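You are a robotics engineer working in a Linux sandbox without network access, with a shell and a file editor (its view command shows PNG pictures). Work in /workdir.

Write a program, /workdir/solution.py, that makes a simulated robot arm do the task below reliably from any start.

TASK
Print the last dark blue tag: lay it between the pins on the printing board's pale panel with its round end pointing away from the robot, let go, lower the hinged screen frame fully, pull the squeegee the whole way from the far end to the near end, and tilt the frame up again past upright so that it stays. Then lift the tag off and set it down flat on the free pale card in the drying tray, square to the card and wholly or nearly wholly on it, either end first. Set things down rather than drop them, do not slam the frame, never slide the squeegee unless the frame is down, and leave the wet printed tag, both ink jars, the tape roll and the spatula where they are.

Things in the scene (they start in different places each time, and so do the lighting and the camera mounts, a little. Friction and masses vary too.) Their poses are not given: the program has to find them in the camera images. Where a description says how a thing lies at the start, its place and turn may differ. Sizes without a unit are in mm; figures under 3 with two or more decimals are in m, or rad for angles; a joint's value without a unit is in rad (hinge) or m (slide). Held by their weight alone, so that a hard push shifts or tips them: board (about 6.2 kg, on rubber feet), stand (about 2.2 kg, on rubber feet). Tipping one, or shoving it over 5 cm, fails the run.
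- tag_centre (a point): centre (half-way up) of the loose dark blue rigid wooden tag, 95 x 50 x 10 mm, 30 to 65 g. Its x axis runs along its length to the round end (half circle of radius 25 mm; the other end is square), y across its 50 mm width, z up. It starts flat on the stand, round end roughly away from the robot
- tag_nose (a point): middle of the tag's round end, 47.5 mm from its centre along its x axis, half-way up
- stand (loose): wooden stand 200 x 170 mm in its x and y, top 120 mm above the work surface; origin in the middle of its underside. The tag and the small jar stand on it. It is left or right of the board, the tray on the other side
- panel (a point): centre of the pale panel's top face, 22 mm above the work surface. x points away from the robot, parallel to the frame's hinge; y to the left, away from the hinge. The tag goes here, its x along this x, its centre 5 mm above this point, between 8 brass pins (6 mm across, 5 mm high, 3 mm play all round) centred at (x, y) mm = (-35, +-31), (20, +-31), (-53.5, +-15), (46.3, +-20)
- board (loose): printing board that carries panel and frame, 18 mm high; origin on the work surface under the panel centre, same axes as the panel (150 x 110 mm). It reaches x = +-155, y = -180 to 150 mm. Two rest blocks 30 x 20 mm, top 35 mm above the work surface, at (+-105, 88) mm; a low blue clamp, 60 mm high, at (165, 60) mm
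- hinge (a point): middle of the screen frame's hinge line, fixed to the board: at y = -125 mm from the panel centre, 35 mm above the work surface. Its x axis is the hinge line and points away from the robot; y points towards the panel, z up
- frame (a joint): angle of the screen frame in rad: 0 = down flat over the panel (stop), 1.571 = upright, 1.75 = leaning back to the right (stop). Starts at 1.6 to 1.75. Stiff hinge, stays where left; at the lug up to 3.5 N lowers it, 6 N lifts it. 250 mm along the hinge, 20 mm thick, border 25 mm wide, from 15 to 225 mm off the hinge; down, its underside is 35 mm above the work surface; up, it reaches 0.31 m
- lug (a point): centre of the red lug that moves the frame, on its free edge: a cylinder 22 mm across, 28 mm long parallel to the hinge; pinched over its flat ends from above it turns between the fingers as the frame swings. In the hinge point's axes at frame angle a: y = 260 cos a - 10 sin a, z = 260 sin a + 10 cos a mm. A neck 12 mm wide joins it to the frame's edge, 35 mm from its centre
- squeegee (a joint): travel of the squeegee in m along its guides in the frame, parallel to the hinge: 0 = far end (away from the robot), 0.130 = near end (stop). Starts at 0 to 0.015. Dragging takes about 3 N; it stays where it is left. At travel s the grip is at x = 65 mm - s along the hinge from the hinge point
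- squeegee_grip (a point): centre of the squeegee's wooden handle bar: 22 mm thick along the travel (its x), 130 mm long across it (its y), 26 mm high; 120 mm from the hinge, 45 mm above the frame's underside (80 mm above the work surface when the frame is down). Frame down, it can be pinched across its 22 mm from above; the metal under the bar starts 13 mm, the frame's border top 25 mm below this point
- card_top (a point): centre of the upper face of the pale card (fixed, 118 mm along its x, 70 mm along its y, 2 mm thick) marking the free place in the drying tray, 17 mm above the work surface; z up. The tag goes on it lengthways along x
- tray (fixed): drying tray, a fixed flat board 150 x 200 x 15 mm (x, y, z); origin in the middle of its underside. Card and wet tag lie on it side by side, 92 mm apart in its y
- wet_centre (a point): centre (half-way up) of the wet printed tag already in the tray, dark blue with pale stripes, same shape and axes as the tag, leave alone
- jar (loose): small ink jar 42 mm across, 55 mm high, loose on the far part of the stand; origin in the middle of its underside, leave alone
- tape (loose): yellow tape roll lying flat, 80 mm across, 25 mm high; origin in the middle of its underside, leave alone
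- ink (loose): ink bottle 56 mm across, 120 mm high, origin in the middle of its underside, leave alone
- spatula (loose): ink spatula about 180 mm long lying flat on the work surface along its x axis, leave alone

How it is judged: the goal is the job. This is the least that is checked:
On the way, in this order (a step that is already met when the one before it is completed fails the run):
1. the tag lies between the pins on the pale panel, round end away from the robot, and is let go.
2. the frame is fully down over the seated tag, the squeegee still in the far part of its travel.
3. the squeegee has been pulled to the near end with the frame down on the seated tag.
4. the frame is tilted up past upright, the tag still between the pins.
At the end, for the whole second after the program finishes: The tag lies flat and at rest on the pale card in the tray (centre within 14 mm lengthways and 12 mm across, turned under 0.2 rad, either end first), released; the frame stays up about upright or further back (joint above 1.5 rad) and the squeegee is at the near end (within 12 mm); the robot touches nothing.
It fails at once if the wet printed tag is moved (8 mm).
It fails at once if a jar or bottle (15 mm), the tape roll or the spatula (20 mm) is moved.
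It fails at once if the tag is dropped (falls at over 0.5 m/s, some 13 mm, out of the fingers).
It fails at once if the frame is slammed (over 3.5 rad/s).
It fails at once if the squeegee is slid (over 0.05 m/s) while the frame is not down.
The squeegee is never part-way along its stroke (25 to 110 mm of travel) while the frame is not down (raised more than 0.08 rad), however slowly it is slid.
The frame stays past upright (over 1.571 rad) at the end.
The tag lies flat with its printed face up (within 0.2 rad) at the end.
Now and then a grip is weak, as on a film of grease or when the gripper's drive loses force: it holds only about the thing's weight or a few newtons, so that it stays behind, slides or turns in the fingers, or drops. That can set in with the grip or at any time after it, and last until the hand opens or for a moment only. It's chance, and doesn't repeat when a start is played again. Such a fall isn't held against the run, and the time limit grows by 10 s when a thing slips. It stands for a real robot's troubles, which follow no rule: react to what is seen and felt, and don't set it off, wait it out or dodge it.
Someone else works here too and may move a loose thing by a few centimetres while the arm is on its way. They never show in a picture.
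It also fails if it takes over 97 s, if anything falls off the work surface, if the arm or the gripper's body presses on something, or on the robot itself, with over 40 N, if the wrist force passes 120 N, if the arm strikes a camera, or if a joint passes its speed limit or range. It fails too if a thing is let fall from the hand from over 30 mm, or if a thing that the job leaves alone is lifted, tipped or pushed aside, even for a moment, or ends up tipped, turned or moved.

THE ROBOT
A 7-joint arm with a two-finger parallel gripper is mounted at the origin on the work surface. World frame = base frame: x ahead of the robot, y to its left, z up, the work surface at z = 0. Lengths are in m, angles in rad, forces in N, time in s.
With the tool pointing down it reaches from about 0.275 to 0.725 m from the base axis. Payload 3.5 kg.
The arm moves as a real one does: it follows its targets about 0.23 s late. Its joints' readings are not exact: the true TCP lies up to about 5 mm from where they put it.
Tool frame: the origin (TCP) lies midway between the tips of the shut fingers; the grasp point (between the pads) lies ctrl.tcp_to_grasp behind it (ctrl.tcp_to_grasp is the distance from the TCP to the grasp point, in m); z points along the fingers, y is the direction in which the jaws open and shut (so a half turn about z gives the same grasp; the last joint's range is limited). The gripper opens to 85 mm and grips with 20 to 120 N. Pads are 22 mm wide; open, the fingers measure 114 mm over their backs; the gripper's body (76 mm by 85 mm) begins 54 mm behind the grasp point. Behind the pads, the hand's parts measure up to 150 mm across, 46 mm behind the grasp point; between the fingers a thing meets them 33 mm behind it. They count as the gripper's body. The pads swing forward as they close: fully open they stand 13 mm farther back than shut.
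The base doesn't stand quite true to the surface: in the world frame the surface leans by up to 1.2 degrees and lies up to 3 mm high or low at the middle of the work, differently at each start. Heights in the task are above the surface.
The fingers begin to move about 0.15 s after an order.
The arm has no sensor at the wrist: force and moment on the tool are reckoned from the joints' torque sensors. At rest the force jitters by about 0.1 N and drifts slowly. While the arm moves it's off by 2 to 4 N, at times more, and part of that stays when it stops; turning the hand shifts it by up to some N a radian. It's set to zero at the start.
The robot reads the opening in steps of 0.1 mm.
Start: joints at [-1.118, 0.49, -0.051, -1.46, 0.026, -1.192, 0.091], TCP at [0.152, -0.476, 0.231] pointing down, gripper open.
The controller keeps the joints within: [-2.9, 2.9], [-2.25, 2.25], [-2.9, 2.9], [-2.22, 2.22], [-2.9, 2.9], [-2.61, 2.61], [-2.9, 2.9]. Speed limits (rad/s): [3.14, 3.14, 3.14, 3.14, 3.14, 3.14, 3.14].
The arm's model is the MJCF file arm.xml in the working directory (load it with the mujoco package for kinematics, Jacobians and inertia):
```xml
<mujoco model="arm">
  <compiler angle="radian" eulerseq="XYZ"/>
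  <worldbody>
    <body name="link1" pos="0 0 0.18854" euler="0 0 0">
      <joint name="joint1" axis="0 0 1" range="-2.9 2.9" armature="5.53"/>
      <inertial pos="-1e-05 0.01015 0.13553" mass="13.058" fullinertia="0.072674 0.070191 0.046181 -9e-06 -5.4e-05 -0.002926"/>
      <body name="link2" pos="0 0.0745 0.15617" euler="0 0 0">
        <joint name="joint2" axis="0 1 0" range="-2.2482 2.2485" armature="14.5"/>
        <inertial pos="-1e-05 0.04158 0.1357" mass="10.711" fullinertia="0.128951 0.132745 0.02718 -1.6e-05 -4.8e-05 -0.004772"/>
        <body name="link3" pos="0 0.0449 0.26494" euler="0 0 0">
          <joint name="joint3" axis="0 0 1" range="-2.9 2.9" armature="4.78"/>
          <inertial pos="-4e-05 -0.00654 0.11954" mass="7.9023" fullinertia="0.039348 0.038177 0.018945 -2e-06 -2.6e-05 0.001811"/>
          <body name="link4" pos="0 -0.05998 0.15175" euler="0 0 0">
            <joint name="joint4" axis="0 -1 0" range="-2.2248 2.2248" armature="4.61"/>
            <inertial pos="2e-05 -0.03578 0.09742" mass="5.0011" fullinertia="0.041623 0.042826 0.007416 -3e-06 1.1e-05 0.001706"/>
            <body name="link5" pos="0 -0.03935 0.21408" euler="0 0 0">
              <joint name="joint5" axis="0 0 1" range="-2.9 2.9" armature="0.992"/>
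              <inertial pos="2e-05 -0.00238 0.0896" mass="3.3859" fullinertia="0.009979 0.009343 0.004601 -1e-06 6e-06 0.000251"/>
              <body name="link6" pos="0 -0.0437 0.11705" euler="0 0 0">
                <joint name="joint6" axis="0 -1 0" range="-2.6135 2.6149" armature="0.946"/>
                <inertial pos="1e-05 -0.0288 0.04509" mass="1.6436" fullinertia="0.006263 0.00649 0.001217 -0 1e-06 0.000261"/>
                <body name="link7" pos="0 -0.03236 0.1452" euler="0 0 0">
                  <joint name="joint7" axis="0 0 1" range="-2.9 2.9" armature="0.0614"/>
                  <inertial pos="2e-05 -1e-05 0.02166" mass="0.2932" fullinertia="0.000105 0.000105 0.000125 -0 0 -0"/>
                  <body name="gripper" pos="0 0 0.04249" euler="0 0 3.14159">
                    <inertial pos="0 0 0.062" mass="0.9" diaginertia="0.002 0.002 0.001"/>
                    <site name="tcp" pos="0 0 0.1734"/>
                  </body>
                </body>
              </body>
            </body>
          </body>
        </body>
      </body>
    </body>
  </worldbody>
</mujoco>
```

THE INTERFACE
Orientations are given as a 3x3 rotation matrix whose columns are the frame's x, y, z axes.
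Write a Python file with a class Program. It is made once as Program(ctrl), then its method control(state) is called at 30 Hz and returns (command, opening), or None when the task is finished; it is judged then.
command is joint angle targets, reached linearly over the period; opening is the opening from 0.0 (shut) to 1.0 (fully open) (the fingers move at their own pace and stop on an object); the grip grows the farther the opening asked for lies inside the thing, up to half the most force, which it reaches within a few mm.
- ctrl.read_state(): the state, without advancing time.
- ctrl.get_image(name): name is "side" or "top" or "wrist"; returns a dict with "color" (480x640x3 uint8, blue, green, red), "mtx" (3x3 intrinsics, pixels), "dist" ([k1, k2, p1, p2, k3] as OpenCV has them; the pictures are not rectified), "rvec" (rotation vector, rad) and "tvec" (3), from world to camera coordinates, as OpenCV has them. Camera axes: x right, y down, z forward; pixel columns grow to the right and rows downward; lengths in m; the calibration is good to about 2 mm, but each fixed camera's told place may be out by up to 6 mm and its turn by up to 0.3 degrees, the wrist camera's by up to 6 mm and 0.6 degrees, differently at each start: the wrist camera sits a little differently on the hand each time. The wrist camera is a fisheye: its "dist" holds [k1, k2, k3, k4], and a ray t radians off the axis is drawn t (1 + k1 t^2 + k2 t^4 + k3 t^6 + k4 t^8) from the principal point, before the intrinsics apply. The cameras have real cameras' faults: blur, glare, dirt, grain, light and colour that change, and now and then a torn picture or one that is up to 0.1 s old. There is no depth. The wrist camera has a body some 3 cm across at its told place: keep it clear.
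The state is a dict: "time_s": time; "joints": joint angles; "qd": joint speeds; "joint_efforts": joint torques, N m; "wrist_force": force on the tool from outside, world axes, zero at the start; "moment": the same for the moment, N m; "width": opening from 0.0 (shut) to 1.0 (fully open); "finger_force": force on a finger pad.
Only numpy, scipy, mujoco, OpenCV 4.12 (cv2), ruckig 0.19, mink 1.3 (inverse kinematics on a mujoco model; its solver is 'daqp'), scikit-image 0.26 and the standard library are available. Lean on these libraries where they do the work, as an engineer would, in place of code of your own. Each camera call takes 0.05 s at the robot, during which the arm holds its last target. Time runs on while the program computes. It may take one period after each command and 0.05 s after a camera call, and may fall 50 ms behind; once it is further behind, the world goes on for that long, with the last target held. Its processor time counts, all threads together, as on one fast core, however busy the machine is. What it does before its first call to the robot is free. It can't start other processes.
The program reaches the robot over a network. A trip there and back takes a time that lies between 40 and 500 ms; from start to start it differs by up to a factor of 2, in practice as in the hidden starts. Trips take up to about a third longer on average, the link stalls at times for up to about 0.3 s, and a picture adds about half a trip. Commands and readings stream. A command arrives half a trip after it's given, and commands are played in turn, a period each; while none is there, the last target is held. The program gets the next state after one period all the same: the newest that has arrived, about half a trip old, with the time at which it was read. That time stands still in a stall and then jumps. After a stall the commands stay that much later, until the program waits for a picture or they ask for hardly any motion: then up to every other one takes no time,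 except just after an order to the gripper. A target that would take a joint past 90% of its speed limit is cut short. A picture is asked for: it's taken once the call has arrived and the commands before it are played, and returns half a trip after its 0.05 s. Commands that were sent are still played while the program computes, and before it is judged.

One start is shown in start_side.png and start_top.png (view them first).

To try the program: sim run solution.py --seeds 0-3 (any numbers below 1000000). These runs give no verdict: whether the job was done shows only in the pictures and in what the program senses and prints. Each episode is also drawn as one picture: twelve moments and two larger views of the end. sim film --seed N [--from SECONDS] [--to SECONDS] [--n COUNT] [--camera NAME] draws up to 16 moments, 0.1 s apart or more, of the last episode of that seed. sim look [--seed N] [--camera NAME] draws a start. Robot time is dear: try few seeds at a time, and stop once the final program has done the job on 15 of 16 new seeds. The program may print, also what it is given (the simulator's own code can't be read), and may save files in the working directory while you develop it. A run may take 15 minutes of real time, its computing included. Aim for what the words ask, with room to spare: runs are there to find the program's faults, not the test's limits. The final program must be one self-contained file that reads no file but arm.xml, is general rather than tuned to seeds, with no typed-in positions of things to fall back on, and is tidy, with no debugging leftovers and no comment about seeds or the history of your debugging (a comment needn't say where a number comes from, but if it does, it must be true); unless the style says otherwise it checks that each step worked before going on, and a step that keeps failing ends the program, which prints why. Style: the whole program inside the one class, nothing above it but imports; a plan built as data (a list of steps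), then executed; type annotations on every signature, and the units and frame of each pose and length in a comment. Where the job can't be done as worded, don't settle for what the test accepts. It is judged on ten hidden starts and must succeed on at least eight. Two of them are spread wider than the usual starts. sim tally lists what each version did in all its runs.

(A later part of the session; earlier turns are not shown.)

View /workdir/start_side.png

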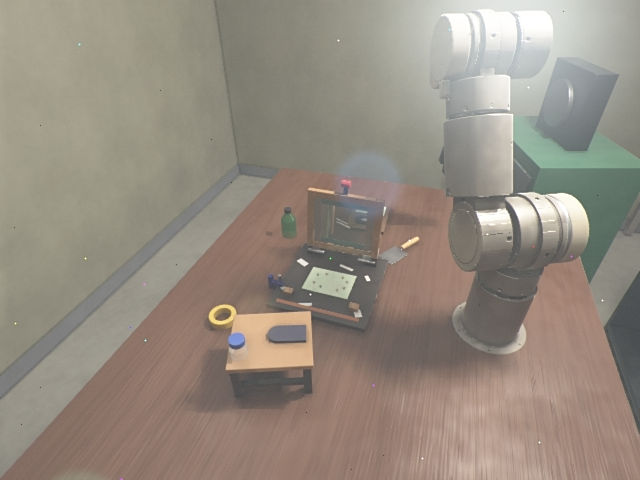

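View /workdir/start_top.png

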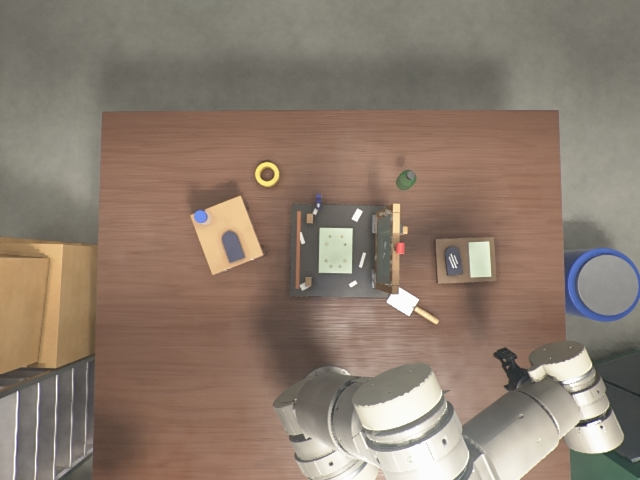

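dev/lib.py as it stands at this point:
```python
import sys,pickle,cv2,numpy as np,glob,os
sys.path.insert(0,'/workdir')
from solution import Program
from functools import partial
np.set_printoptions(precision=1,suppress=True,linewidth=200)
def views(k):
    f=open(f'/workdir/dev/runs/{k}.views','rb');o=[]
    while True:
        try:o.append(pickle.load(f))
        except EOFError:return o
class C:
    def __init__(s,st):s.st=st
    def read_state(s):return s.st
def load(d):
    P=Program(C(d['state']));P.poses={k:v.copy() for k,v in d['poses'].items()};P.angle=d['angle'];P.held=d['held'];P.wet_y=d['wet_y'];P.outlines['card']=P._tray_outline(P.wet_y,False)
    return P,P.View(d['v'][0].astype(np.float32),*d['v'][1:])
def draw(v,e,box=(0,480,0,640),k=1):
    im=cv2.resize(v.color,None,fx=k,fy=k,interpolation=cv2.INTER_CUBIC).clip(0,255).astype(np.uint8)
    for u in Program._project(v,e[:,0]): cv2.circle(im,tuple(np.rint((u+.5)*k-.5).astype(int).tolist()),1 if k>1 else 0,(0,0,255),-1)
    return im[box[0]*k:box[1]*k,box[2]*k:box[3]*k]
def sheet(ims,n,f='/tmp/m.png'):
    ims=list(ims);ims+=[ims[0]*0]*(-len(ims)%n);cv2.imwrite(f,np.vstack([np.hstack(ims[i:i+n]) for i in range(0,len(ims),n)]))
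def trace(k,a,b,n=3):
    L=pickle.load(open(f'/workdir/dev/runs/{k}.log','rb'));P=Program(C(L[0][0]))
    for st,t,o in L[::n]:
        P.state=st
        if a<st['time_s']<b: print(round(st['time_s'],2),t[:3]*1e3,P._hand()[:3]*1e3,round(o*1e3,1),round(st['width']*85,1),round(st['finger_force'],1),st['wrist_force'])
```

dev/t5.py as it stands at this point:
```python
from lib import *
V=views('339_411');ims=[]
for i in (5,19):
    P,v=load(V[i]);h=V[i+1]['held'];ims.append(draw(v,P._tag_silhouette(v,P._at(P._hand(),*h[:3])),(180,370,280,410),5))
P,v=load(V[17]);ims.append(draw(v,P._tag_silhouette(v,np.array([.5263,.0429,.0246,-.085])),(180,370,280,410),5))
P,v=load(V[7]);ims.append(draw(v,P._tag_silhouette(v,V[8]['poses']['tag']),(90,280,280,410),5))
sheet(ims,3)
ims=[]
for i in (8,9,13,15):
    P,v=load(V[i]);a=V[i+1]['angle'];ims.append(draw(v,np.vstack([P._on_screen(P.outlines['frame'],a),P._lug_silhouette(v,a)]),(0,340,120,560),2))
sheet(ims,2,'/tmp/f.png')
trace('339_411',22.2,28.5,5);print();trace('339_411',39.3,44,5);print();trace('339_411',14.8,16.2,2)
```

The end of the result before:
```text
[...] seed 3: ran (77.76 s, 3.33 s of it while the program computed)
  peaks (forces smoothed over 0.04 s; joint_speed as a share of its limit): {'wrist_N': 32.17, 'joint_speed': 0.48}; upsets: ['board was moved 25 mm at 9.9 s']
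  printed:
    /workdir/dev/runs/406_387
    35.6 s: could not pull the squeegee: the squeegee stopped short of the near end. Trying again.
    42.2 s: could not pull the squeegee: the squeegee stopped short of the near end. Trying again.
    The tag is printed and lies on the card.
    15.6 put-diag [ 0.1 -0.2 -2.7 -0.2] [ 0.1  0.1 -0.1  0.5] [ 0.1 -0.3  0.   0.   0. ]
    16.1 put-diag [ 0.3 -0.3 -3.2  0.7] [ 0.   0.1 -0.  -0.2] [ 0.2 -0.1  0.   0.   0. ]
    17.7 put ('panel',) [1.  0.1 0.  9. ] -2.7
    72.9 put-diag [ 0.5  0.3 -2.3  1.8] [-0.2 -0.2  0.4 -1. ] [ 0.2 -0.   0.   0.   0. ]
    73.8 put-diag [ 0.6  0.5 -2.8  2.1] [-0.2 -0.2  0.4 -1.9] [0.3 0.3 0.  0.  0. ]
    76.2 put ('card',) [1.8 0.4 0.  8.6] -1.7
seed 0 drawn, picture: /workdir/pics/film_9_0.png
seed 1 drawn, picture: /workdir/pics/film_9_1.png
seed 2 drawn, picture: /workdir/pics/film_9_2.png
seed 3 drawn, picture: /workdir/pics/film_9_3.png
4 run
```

```bash
cd /workdir; head -40 dev/runs/435_531.txt; sed -n '/lower the/,$p' dev/runs/406_387.txt; cat > dev/t5.py <<'E'
from lib import *
ims=[]
pins=np.array([(x,s*y,5) for x,y in((-35,31),(20,31),(-53.5,15),(46.3,20)) for s in(-1,1)])*1e-3
for k in('435_531','282_480'):
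  V=views(k)
  for i in (5,7,9):
    P,v=load(V[i]);h=V[i+1]['held'];pa=V[i+(i==5)]['poses']['panel']
    t=P._at(P._hand(),*h[:3]) if i<9 else np.r_[V[10]['poses']['tag'][:2],pa[2:]]
    ims.append(draw(v,np.vstack([P._tag_silhouette(v,t),P._to_world(pa,np.vstack([P.outlines['panel'],np.stack([pins,pins],1)]))]),(150,380,265,425) if i<9 else (80,310,260,420),4))
sheet(ims,3)
trace('406_387',29,34,4)
E
python dev/t5.py
```

View /tmp/m.png

```text
0.0 == survey the bench
0.2   v-1 fit pads [5.1 1.3 0.4] 0.86
0.2   v1 match [498.  26.  22. 100.] 0.78
0.2   v1 match [ 432. -376.   22.  150.] 0.86
0.2   v1 match [ 447. -466.   22.  150.] 0.52
0.2   v1 match [531. 435. 120. 400.] 0.85
0.2   v1 match [487. 455. 130. 220.] 0.83
0.2 peakF [0. 0. 0.]
0.2 == pick up the blank tag
4.1   v1 fit pads [ 5.5  1.1 -0.7] 0.95
4.1   v2 match [480.5 448.5 130.  220. ] 0.74
4.1   v2 fit _tag_silhouette [480.1 448.9 123.2 222.3] 0.76
5.5   v2 fit pads [ 5.4  1.  -1.8] 1.0
5.5   v3 match [478.1 448.4 133.2 222.3] 0.77
5.5   v3 fit _tag_silhouette [480.1 449.7 127.1 223.3] 0.95
6.4 approach True
7.3 feel True [ 0.  0. -3.  0.] [477.2 449.  123.8 223.3]
8.7 peakF [10.9  6.3 14. ]
8.7 == seat the tag between the pins
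11.5   v4 fit _to_world [492.8  25.1  29.8  82.6] 0.91
13.2   v5 fit _to_world [494.   24.9  30.2  85.1] 1.0
13.2   v5 fit shape [  3.1 -45.6   1.6  -0.5] 0.87
13.7 approach True
15.5 feel True [  0.    0.  -10.4   0. ] [490.9  25.1  24.9  85.1]
16.1   v6 fit _to_world [494.   24.9  29.7  85. ] 1.0
16.1   v6 fit shape [ 4.2 -1.3  1.4 -0.4] 0.84
16.1 put-diag [ 1.1 -0.1 -3.1  0.4] [-0.  -0.  -0.5 -0.1] [1.1 0.1 0.  0.  0. ]
16.8   v7 fit _to_world [494.   24.9  29.7  83.9] 1.0
16.8   v7 fit shape [ 4.1 -1.7  1.8 -0.8] 0.89
16.8 put-diag [ 0.8 -0.5 -3.7  0.9] [ 0.   0.  -0.5 -1.1] [ 1.  -0.3  0.   0.   0. ]
18.2   v8 fit _to_world [493.2  25.   32.3  84.3] 1.0
18.4   v9 match [496.5  25.9  40.2  85.1] 0.82
18.4   v9 fit _tag_silhouette [497.   25.5  31.9  84.2] 0.93
18.4 put ('panel',) [ 3.8  0.1  0.  -0.2] -3.4
18.4 !! the tag rests on the pins
18.4 peakF [ 6.   2.8 24. ]
18.4 == pick up the blank tag
20.0   v9 fit pads [ 4.8  1.1 -1.7] 0.89
20.0   v10 match [496.5  25.   37.2  84.2] 0.88
20.0   v10 fit _tag_silhouette [496.2  25.   25.8  83.1] 0.97
17.7 == lower the frame
20.6   v10 frame 1.7 [-7.5  0.1  0.   0. ]
22.1 approach True
22.7 pinch True 27.4 26.8 28.0
26.4 swing True [6.4 9.3 9. ] 27.8 35.2
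27.8 feel True [ 0.   0.  -8.2  0. ] [  584.    236.8    28.3 -1578. ]
29.8   v11 frame 0.015 [0. 0. 0. 0.]
29.8 peakF [ 8.9 10.7 19.1]
29.8 == pull the squeegee
29.9   v12 match [520.1 101.   94.6  -7.2] 0.44
29.9   bar 128.0
31.8 approach True
33.3 pinch False 19.6 19.3 0.0
35.6   v13 match [650.1 100.   94.6  -7.2] 0.43
35.6   bar -2.0
35.6 !! the squeegee stopped short of the near end
35.6 peakF [1.8 3.5 3.7]
35.6 == pull the squeegee
35.7   v14 match [650.1 100.   94.6  -7.2] 0.42
35.7   bar -2.0
37.6 approach True
38.2 pinch True 21.5 20.8 30.7
39.8 approach False
42.2   v15 match [602.1  95.   94.6  -7.2] 0.77
42.2   bar 46.0
42.2 !! the squeegee stopped short of the near end
42.2 peakF [19.6  6.9 28.9]
42.2 == pull the squeegee
42.3   v16 match [602.1  95.   94.6  -7.2] 0.77
42.3   bar 46.0
44.2 approach True
44.8 pinch True 21.4 20.8 27.2
46.7 approach True
48.2 feel True [-6.  0.  0.  0.] [  516.1    95.6    74.6 -1578. ]
50.5   v17 match [518.1  95.   94.6  -7.2] 0.69
50.5   bar 130.0
50.5 peakF [13.9  7.4 15.5]
50.5 == raise the frame
50.6   v18 frame 0.025 [0. 0. 0. 0.]
52.4 approach True
53.0 pinch True 27.4 26.8 28.2
56.7 swing True [ 9.1  3.7 11.1] 24.5 28.2
58.4   v19 frame 1.68 [-6.  0.  0.  0.]
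58.4 peakF [ 6.8  8.2 10.6]
58.4 == pick up the printed tag
61.3   v19 fit pads [ 1.4 -0.7 -2.9] 0.79
61.3   v20 match [585.1 101.5  33.6   1.8] 0.88
61.3   v20 fit _tag_silhouette [583.8 101.9  22.3   1.9] 0.93
62.6   v20 fit pads [ 6.2 -2.1  1.2] 0.58
62.6   v21 match [584.8 101.4  32.3   1.9] 0.9
62.6   v21 fit _tag_silhouette [582.7 101.8  20.7  -0.2] 0.95
63.7 approach True
64.5 feel True [ 0.   0.  -3.4  0. ] [579.7 101.8  17.   -0.2]
65.9 peakF [ 6.7  3.3 17.8]
65.9 == lay the tag on the card
68.4   v22 fit _to_world [ 539.9  423.3   20.1 -137.1] 0.93
70.0   v23 fit _to_world [ 539.8  423.5   21.7 -131.2] 0.85
70.0   v23 match [ 539.9  423.3   20.1 -137.1] 0.47
70.0   v23 fit _to_world [ 539.8  423.5   21.7 -131.2] 0.85
70.0   v23 fit shape [  3.9 -34.2   1.6  -0.2] 0.87
70.8 approach True
72.4 feel True [ 0.   0.  -8.7  0. ] [ 536.   424.3   18.  -131.2]
72.9   v24 fit _to_world [ 539.6  423.3   22.1 -132.2] 0.84
72.9   v24 match [ 539.8  423.5   21.7 -131.2] 0.54
72.9   v24 fit _to_world [ 539.6  423.3   22.1 -132.2] 0.84
72.9   v24 fit shape [  4.1 -28.6   1.4  -0.3] 0.96
72.9 put-diag [ 0.5  0.3 -2.3  1.8] [-0.2 -0.2  0.4 -1. ] [ 0.2 -0.   0.   0.   0. ]
73.8   v25 fit _to_world [ 539.6  423.3   22.1 -133.1] 0.76
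73.8   v25 match [ 539.8  423.5   21.7 -131.2] 0.62
73.8   v25 fit _to_world [ 539.6  423.3   22.1 -133.1] 0.76
73.8   v25 fit shape [  4.3 -22.6   1.5   0. ] 0.98
73.8 put-diag [ 0.6  0.5 -2.8  2.1] [-0.2 -0.2  0.4 -1.9] [0.3 0.3 0.  0.  0. ]
75.7   v26 fit _to_world [ 539.6  423.3   19.5 -136.2] 0.84
75.7   v26 match [ 539.8  423.5   21.7 -131.2] 0.79
75.7   v26 fit _to_world [ 539.6  423.3   19.5 -136.2] 0.84
76.2   v27 match [ 542.3  423.    31.7 -131.2] 0.93
76.2   v27 fit _tag_silhouette [ 541.4  423.5   19.2 -127.6] 1.0
76.2 put ('card',) [1.8 0.4 0.  8.6] -1.7
76.2 peakF [ 4.7  3.3 14.3]
29.12 [584.1 236.8 141.5] [585.7 237.6 120.7] 60.0 60.0 0.0 [-0.4 -0.6 -1.5]
29.25 [584.1 236.8 141.5] [585.6 237.5 135.6] 60.0 60.0 0.0 [-0.4 -0.2 -2.1]
29.38 [584.1 236.8 141.5] [584.  236.8 138.3] 60.0 60.0 0.0 [-0.2 -0.3 -2.5]
29.51 [584.1 236.8 141.5] [583.7 236.6 139.6] 60.0 60.0 0.0 [ 0.1 -0.2 -2.4]
29.98 [583.8 236.2 141.4] [584.1 236.6 141.4] 55.0 60.0 0.0 [-0.1 -0.  -2.1]
30.11 [576.8 221.4 138.5] [584.1 236.6 141.5] 55.0 60.0 0.0 [ 0.1 -0.1 -2. ]
30.24 [557.7 180.8 130.4] [583.9 235.3 141.8] 55.0 55.0 0.0 [ 0.7  1.3 -1.1]
30.38 [535.3 133.4 121. ] [576.2 218.9 137.6] 55.0 55.0 0.0 [ 1.8  2.  -1.3]
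30.51 [522.2 105.5 115.5] [562.5 186.4 131.9] 55.0 55.0 0.0 [-0.   1.  -1.8]
30.64 [520.1 101.  114.6] [544.2 145.2 125.1] 55.0 55.0 0.0 [-0.1  0.2 -1.2]
30.77 [520.1 101.  110.9] [530.4 116.9 120.3] 55.0 55.0 0.0 [-0.  -0.3 -0.6]
30.91 [520.1 101.  102.9] [524.8 106.  117.8] 55.0 55.0 0.0 [-0.   0.1  0.4]
31.04 [520.1 101.   94.9] [522.9 103.  113.2] 55.0 55.0 0.0 [0.2 0.1 1.1]
31.18 [520.1 101.   86.9] [521.6 101.9 105.6] 55.0 55.0 0.0 [ 0.7 -0.7  1. ]
31.32 [520.1 101.   78.9] [520.6 101.3  96.4] 55.0 55.0 0.0 [ 0.1 -0.9  0.6]
31.45 [520.1 101.   74.6] [520.3 101.3  88.2] 55.0 55.0 0.0 [ 0.3 -0.7  0.8]
31.57 [520.1 101.   74.6] [520.1 101.1  81. ] 55.0 55.0 0.0 [ 0.2 -0.7  0.5]
31.72 [520.1 101.   74.6] [519.8 101.   76.5] 55.0 55.0 0.0 [ 0.  -1.   0.5]
31.84 [520.1 101.   74.6] [520.2 101.1  75.6] 20.8 55.0 0.0 [-0.1 -1.1  0.7]
31.98 [520.1 101.   74.6] [520.2 101.1  75.1] 20.8 55.0 0.0 [ 0.1 -0.9  0.5]
32.11 [520.1 101.   74.6] [520.2 101.1  74.9] 20.8 40.6 0.0 [ 0.2 -1.1  0.6]
32.25 [520.1 101.   74.6] [520.1 101.1  74.7] 20.8 21.1 0.0 [-0.  -0.9  0.5]
32.38 [520.1 101.   74.6] [520.1 101.1  74.7] 20.6 20.8 0.0 [-0.  -1.   0.5]
32.51 [520.1 101.   74.6] [520.1 101.1  74.6] 20.4 20.8 0.0 [-0.2 -0.9  0.6]
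32.65 [520.1 101.   74.6] [520.1 101.1  74.6] 20.2 20.5 0.0 [-0.1 -1.   0.6]
32.78 [520.1 101.   74.6] [520.  101.1  74.6] 20.0 20.4 0.0 [-0.1 -1.   0.6]
32.92 [520.1 101.   74.6] [520.  101.1  74.6] 19.8 20.1 0.0 [-0.1 -1.   0.6]
33.05 [520.1 101.   74.6] [520.  101.1  74.6] 19.6 20.0 0.0 [-0.1 -1.1  0.6]
33.17 [520.1 101.   74.6] [520.  101.1  74.6] 19.4 19.7 0.0 [ 0.  -0.9  0.6]
33.31 [520.1 101.   74.6] [520.  101.1  74.6] 55.0 19.6 0.0 [-0.2 -0.9  0.4]
33.45 [520.1 101.   74.6] [520.  101.1  74.6] 55.0 19.4 0.0 [ 0.  -1.   0.6]
33.58 [520.1 101.   74.6] [520.1 101.   74.6] 55.0 28.8 0.0 [ 0.  -1.   0.7]
33.72 [520.1 101.   74.6] [520.1 100.8  74.6] 55.0 49.8 0.0 [-0.2 -0.9  0.6]
33.84 [520.1 101.   75.2] [520.1 100.8  74.6] 55.0 55.0 0.0 [ 0.1 -0.7  0.3]
33.98 [520.1 101.   89.6] [520.1 100.8  74.6] 55.0 55.0 0.0 [-0.2 -0.7  0.2]
```

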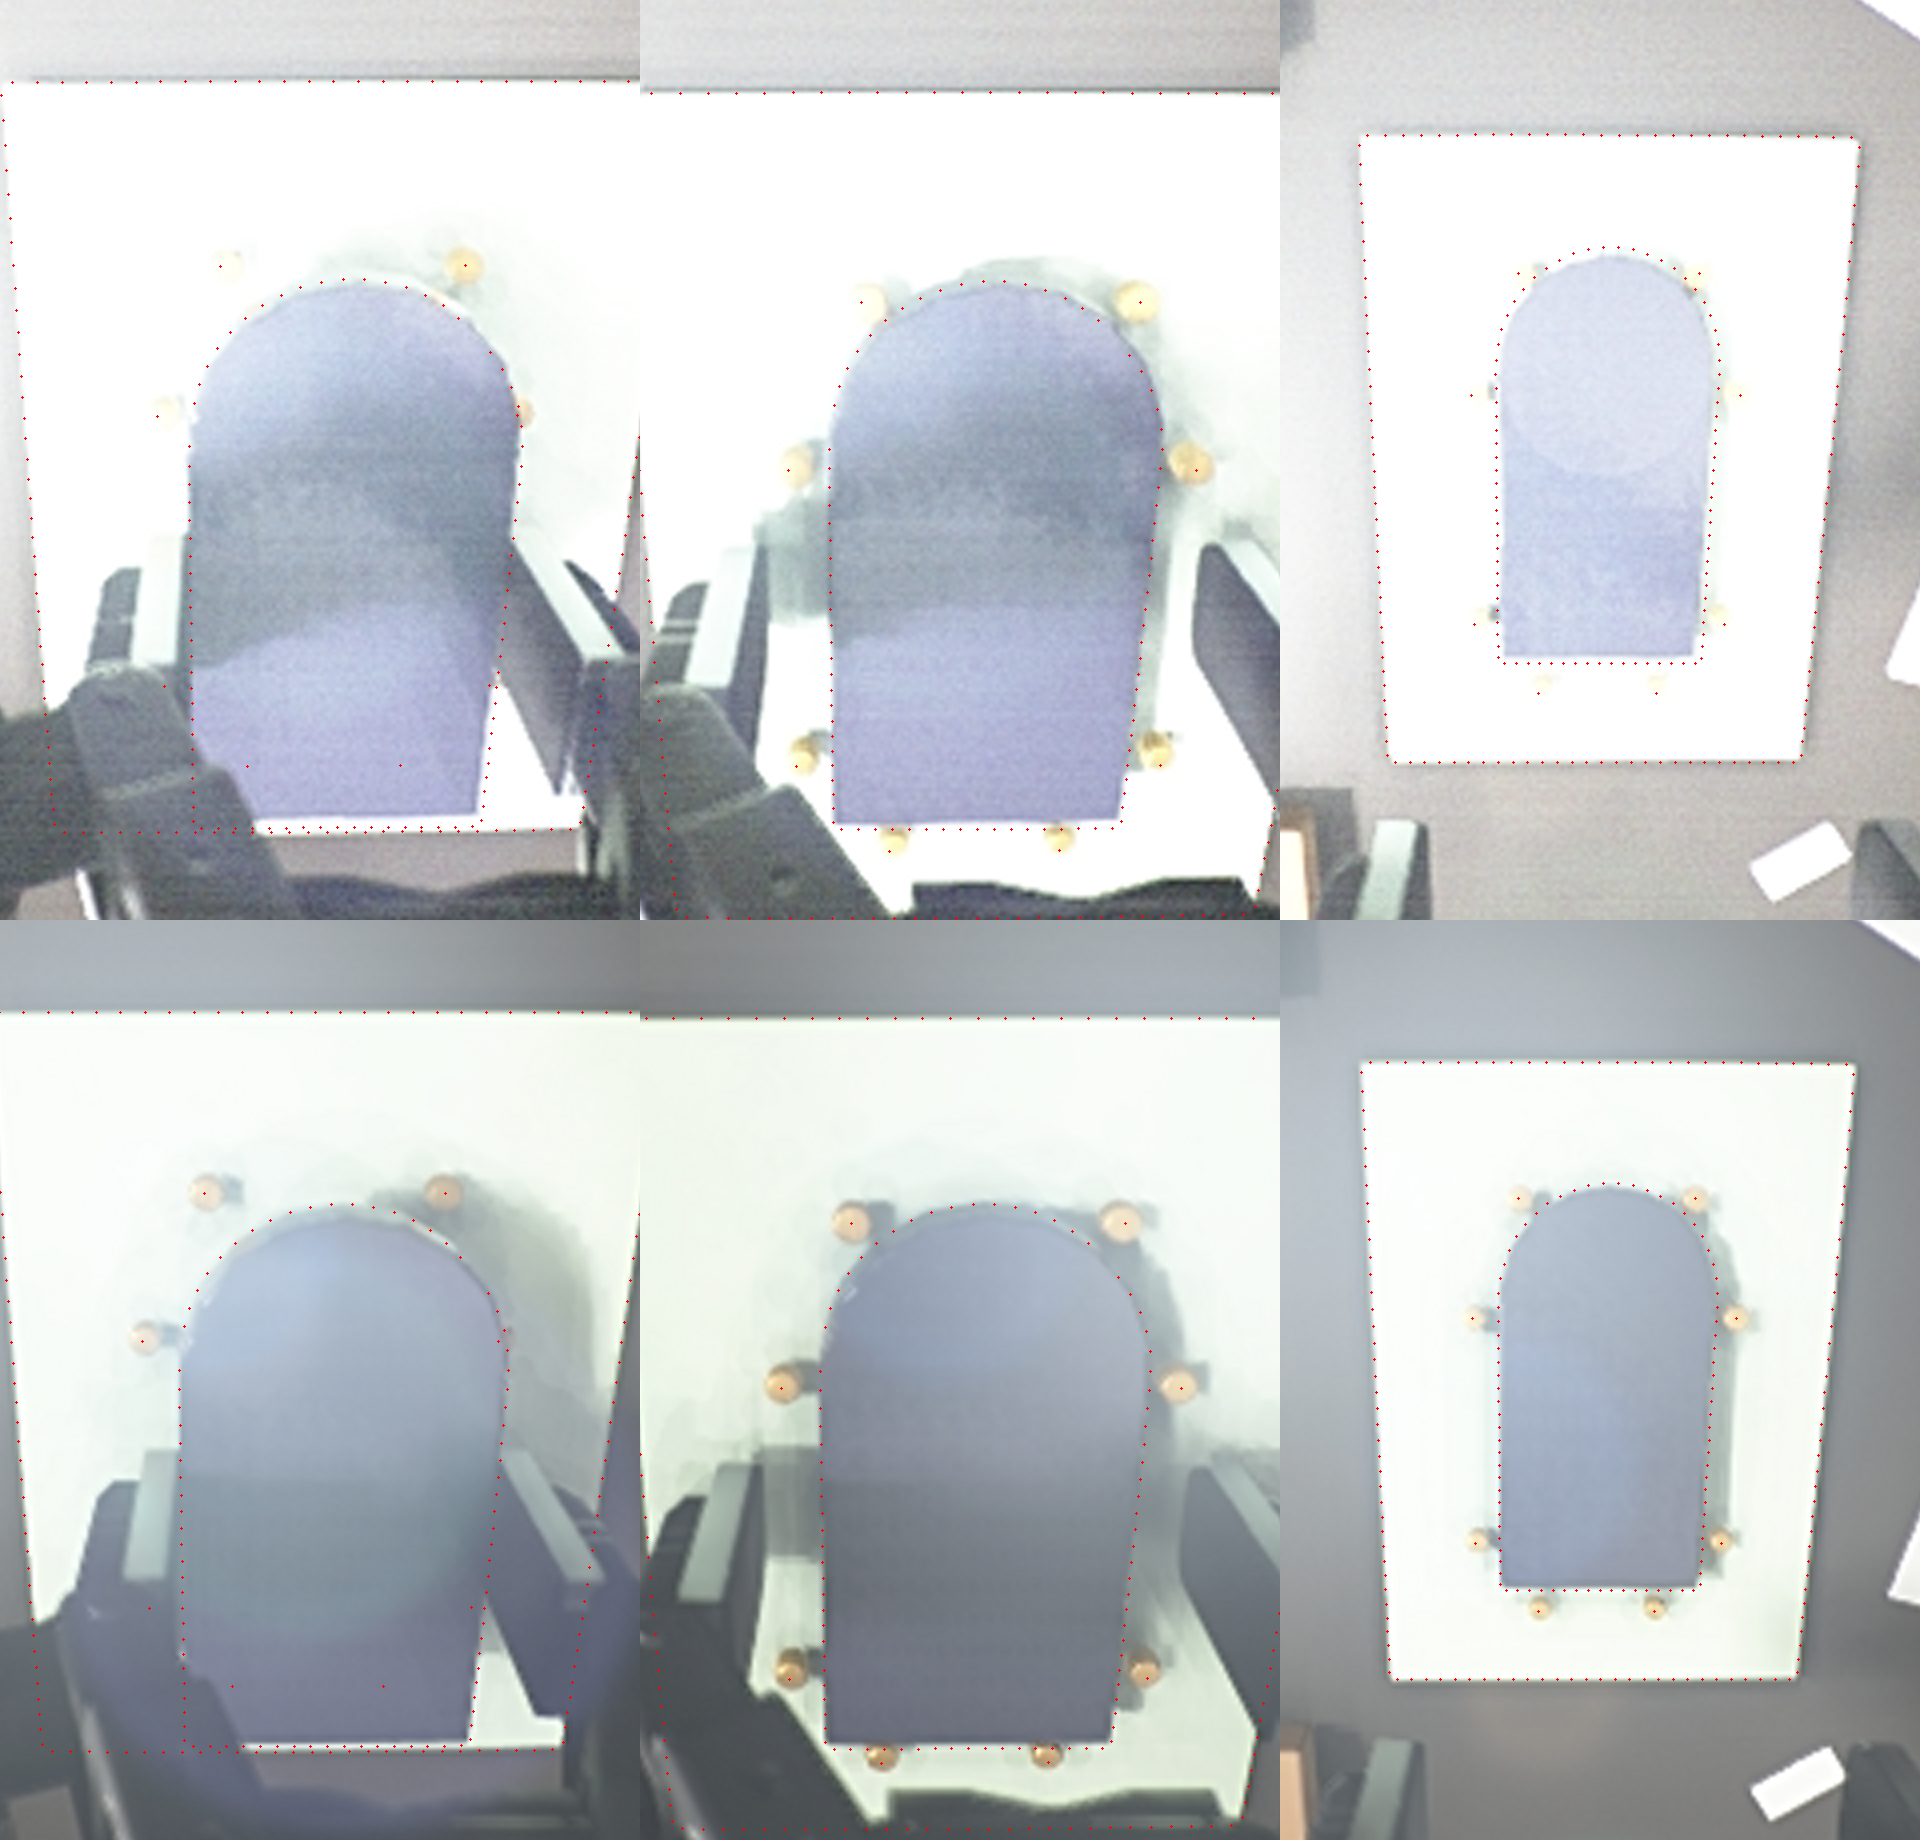

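```bash
cd /workdir; cat > dev/t5.py <<'E'
from lib import *
V=views('406_387');ims=[]
for i in (12,15,17,10):
    P,v=load(V[i]);ims.append(draw(v,P._on_screen(P.outlines['bar']+P.BAR,0),(0,300,120,560),2))
sheet(ims,2)
trace('406_387',37.5,40.2,3)
E
python dev/t5.py; grep -h -E "bar|frame [-0-9N]|feel" dev/runs/{339,282,435}*.txt;  grep -h -B1 " bar" dev/runs/{339,282}*.txt
```

View /tmp/m.png

```text
37.51 [650.1 100.   74.6] [649.7  99.8  77.2] 55.0 55.0 0.0 [ 1.2 -0.7  0.8]
37.62 [650.1 100.   74.6] [650.  100.   75.9] 55.0 55.0 0.0 [ 1.1 -0.8  0.9]
37.72 [650.1 100.   74.6] [650.3 100.   75.5] 20.8 55.0 0.0 [ 1.  -1.   0.9]
37.82 [650.1 100.   74.6] [650.2 100.1  75.2] 20.8 55.0 0.0 [ 0.9 -0.8  0.9]
37.92 [650.1 100.   74.6] [649.8  99.9  74.9] 20.8 44.3 1.6 [-3.2 -0.6  3.6]
38.02 [650.1 100.   74.6] [649.7 100.   74.8] 20.8 29.4 1.3 [-2.  -0.9  2.9]
38.11 [650.1 100.   74.6] [646.5  99.9  74.9] 20.8 21.5 30.4 [-18.   -0.9  20.2]
38.21 [650.  100.   74.6] [646.5  99.8  74.9] 20.8 21.5 30.8 [-18.5   2.   21.7]
38.32 [646.1 100.   74.6] [646.5  99.8  74.9] 20.8 21.5 30.8 [-18.9   3.   20.9]
38.41 [639.1 100.   74.6] [646.5  99.8  74.9] 20.8 21.5 30.8 [-18.    2.6  22.3]
38.51 [632.1 100.1  74.6] [646.4  99.8  74.8] 20.8 21.4 29.8 [-12.    2.7  25.8]
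38.62 [625.1 100.2  74.6] [645.8  99.9  74.9] 20.8 21.4 27.1 [ 5.9  2.4 12.3]
38.71 [618.1 100.2  74.6] [640.7  99.9  74.8] 20.8 21.4 27.2 [ 5.2  3.3 11. ]
38.81 [611.1 100.3  74.6] [634.   99.9  74.7] 20.8 21.4 27.1 [4.7 3.2 8.4]
38.91 [604.1 100.3  74.6] [627.1  99.9  74.5] 20.8 21.4 27.1 [4.1 3.2 6.5]
39.01 [597.1 100.4  74.6] [620.1 100.   74.4] 20.8 21.4 27.1 [4.3 3.2 4.9]
39.11 [590.1 100.4  74.6] [613.  100.   74.2] 20.8 21.4 27.0 [4.5 3.3 3.7]
39.21 [583.1 100.5  74.6] [605.9 100.   74.1] 20.8 21.4 27.0 [4.6 3.  2.2]
39.31 [576.7 100.5  74.6] [598.8 100.1  73.9] 20.8 21.4 27.0 [4.8 2.8 0.6]
39.41 [575.4 100.5  74.6] [591.6 100.1  73.8] 20.8 21.4 27.0 [ 5.   3.3 -1.4]
39.51 [577.4 100.5  74.6] [584.5 100.2  73.7] 20.8 21.4 27.0 [ 4.7  3.2 -4.4]
39.61 [588.3 100.3  74.4] [579.1 100.2  73.6] 20.8 21.4 27.1 [ 3.8  1.8 -8. ]
39.71 [601.2 100.1  74.2] [577.6 100.2  73.6] 20.8 21.4 27.4 [ 2.3  0.8 -9.2]
39.81 [605.8 100.   74.1] [579.9 100.2  74. ] 20.8 21.4 28.0 [ -3.8  -4.4 -14.3]
39.91 [605.9 100.   74.1] [589.9 100.1  74.2] 55.0 21.4 27.8 [-4.4 -3.7 -9. ]
40.01 [605.9 100.   74.1] [598.6 100.1  74.3] 55.0 21.4 27.8 [-4.1 -3.8 -2.7]
40.11 [605.9 100.   74.1] [603.1 100.4  74.4] 55.0 26.1 0.0 [-1.3 -0.9 -0.3]
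7.3 feel True [ 0.   0.  -3.4  0. ] [400.  351.8 117.  133.4]
15.3 feel True [ 0.   0.  -8.9  0. ] [520.1  43.9  22.  -87.6]
21.0   v10 frame 1.72 [ 3.  -0.3  0.   0. ]
29.1 feel True [  0.    0.  -11.6   0. ] [  534.9   177.5    25.2 -1657.1]
31.1   v11 frame 0.01 [ 1.5 -0.1  0.   0. ]
31.3   bar 10.6
37.6 feel True [-2.7  0.2  0.   0. ] [  459.1    41.4    74.9 -1657.1]
40.0   bar 127.2
40.2   v14 frame 0.01 [ 1.5 -0.1  0.   0. ]
47.6   v15 frame 1.66 [ 3.  -0.3  0.   0. ]
53.8 feel True [ 0.   0.  -3.1  0. ] [520.4  43.5  17.4 -87.2]
62.5 feel True [ 0.   0.  -6.3  0. ] [ 457.8 -336.    18.4  131.9]
7.1 feel True [ 0.   0.  -4.9  0. ] [ 448.8  291.3  119.  -468.7]
15.0 feel True [ 0.   0.  -8.7  0. ] [550.2 -64.2  21.  -82.5]
20.6   v10 frame 1.625 [-1.5  0.1  0.   0. ]
27.5 feel True [ 0.  0. -6.  0.] [  563.9    68.6    29.8 -1653.4]
29.5   v11 frame 0.015 [-1.5  0.1  0.   0. ]
29.7   bar 15.7
35.8 feel True [-4.7  0.4  0.   0. ] [  486.7   -67.3    73.9 -1653.4]
38.0   bar 131.1
38.2   v14 frame 0.02 [-1.5  0.1  0.   0. ]
45.9   v15 frame 1.665 [-1.5  0.1  0.   0. ]
51.9 feel True [ 0.   0.  -3.9  0. ] [549.9 -65.   16.2 -83.5]
60.1 feel True [ 0.   0.  -5.8  0. ] [ 501.9 -459.    10.6 -105.1]
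7.3 feel True [ 0.  0. -3.  0.] [477.2 449.  123.8 223.3]
15.5 feel True [  0.    0.  -10.4   0. ] [490.9  25.1  24.9  85.1]
23.3 feel True [ 0.   0.  -3.9  0. ] [491.3  24.2  20.2  79. ]
31.7 feel True [  0.    0.  -10.7   0. ] [490.6  25.3  24.5  83.5]
39.5 feel True [ 0.   0.  -3.7  0. ] [492.6  24.   20.2  74.1]
47.2 feel True [  0.    0.  -10.5   0. ] [491.   25.7  24.8  84.2]
55.2 feel True [ 0.   0.  -3.8  0. ] [492.2  24.8  20.2  81. ]
62.8 feel True [  0.    0.  -10.5   0. ] [491.   25.8  24.8  83.1]
31.3   v12 match [576.8  31.2  94.9 -86.4] 0.71
31.3   bar 10.6
--
40.0   v13 match [460.8  43.2  94.9 -86.4] 0.74
40.0   bar 127.2
--
29.7   v12 match [601.4 -76.8  93.9 -82.7] 0.71
29.7   bar 15.7
--
38.0   v13 match [486.4 -66.8  93.9 -82.7] 0.76
38.0   bar 131.1
```

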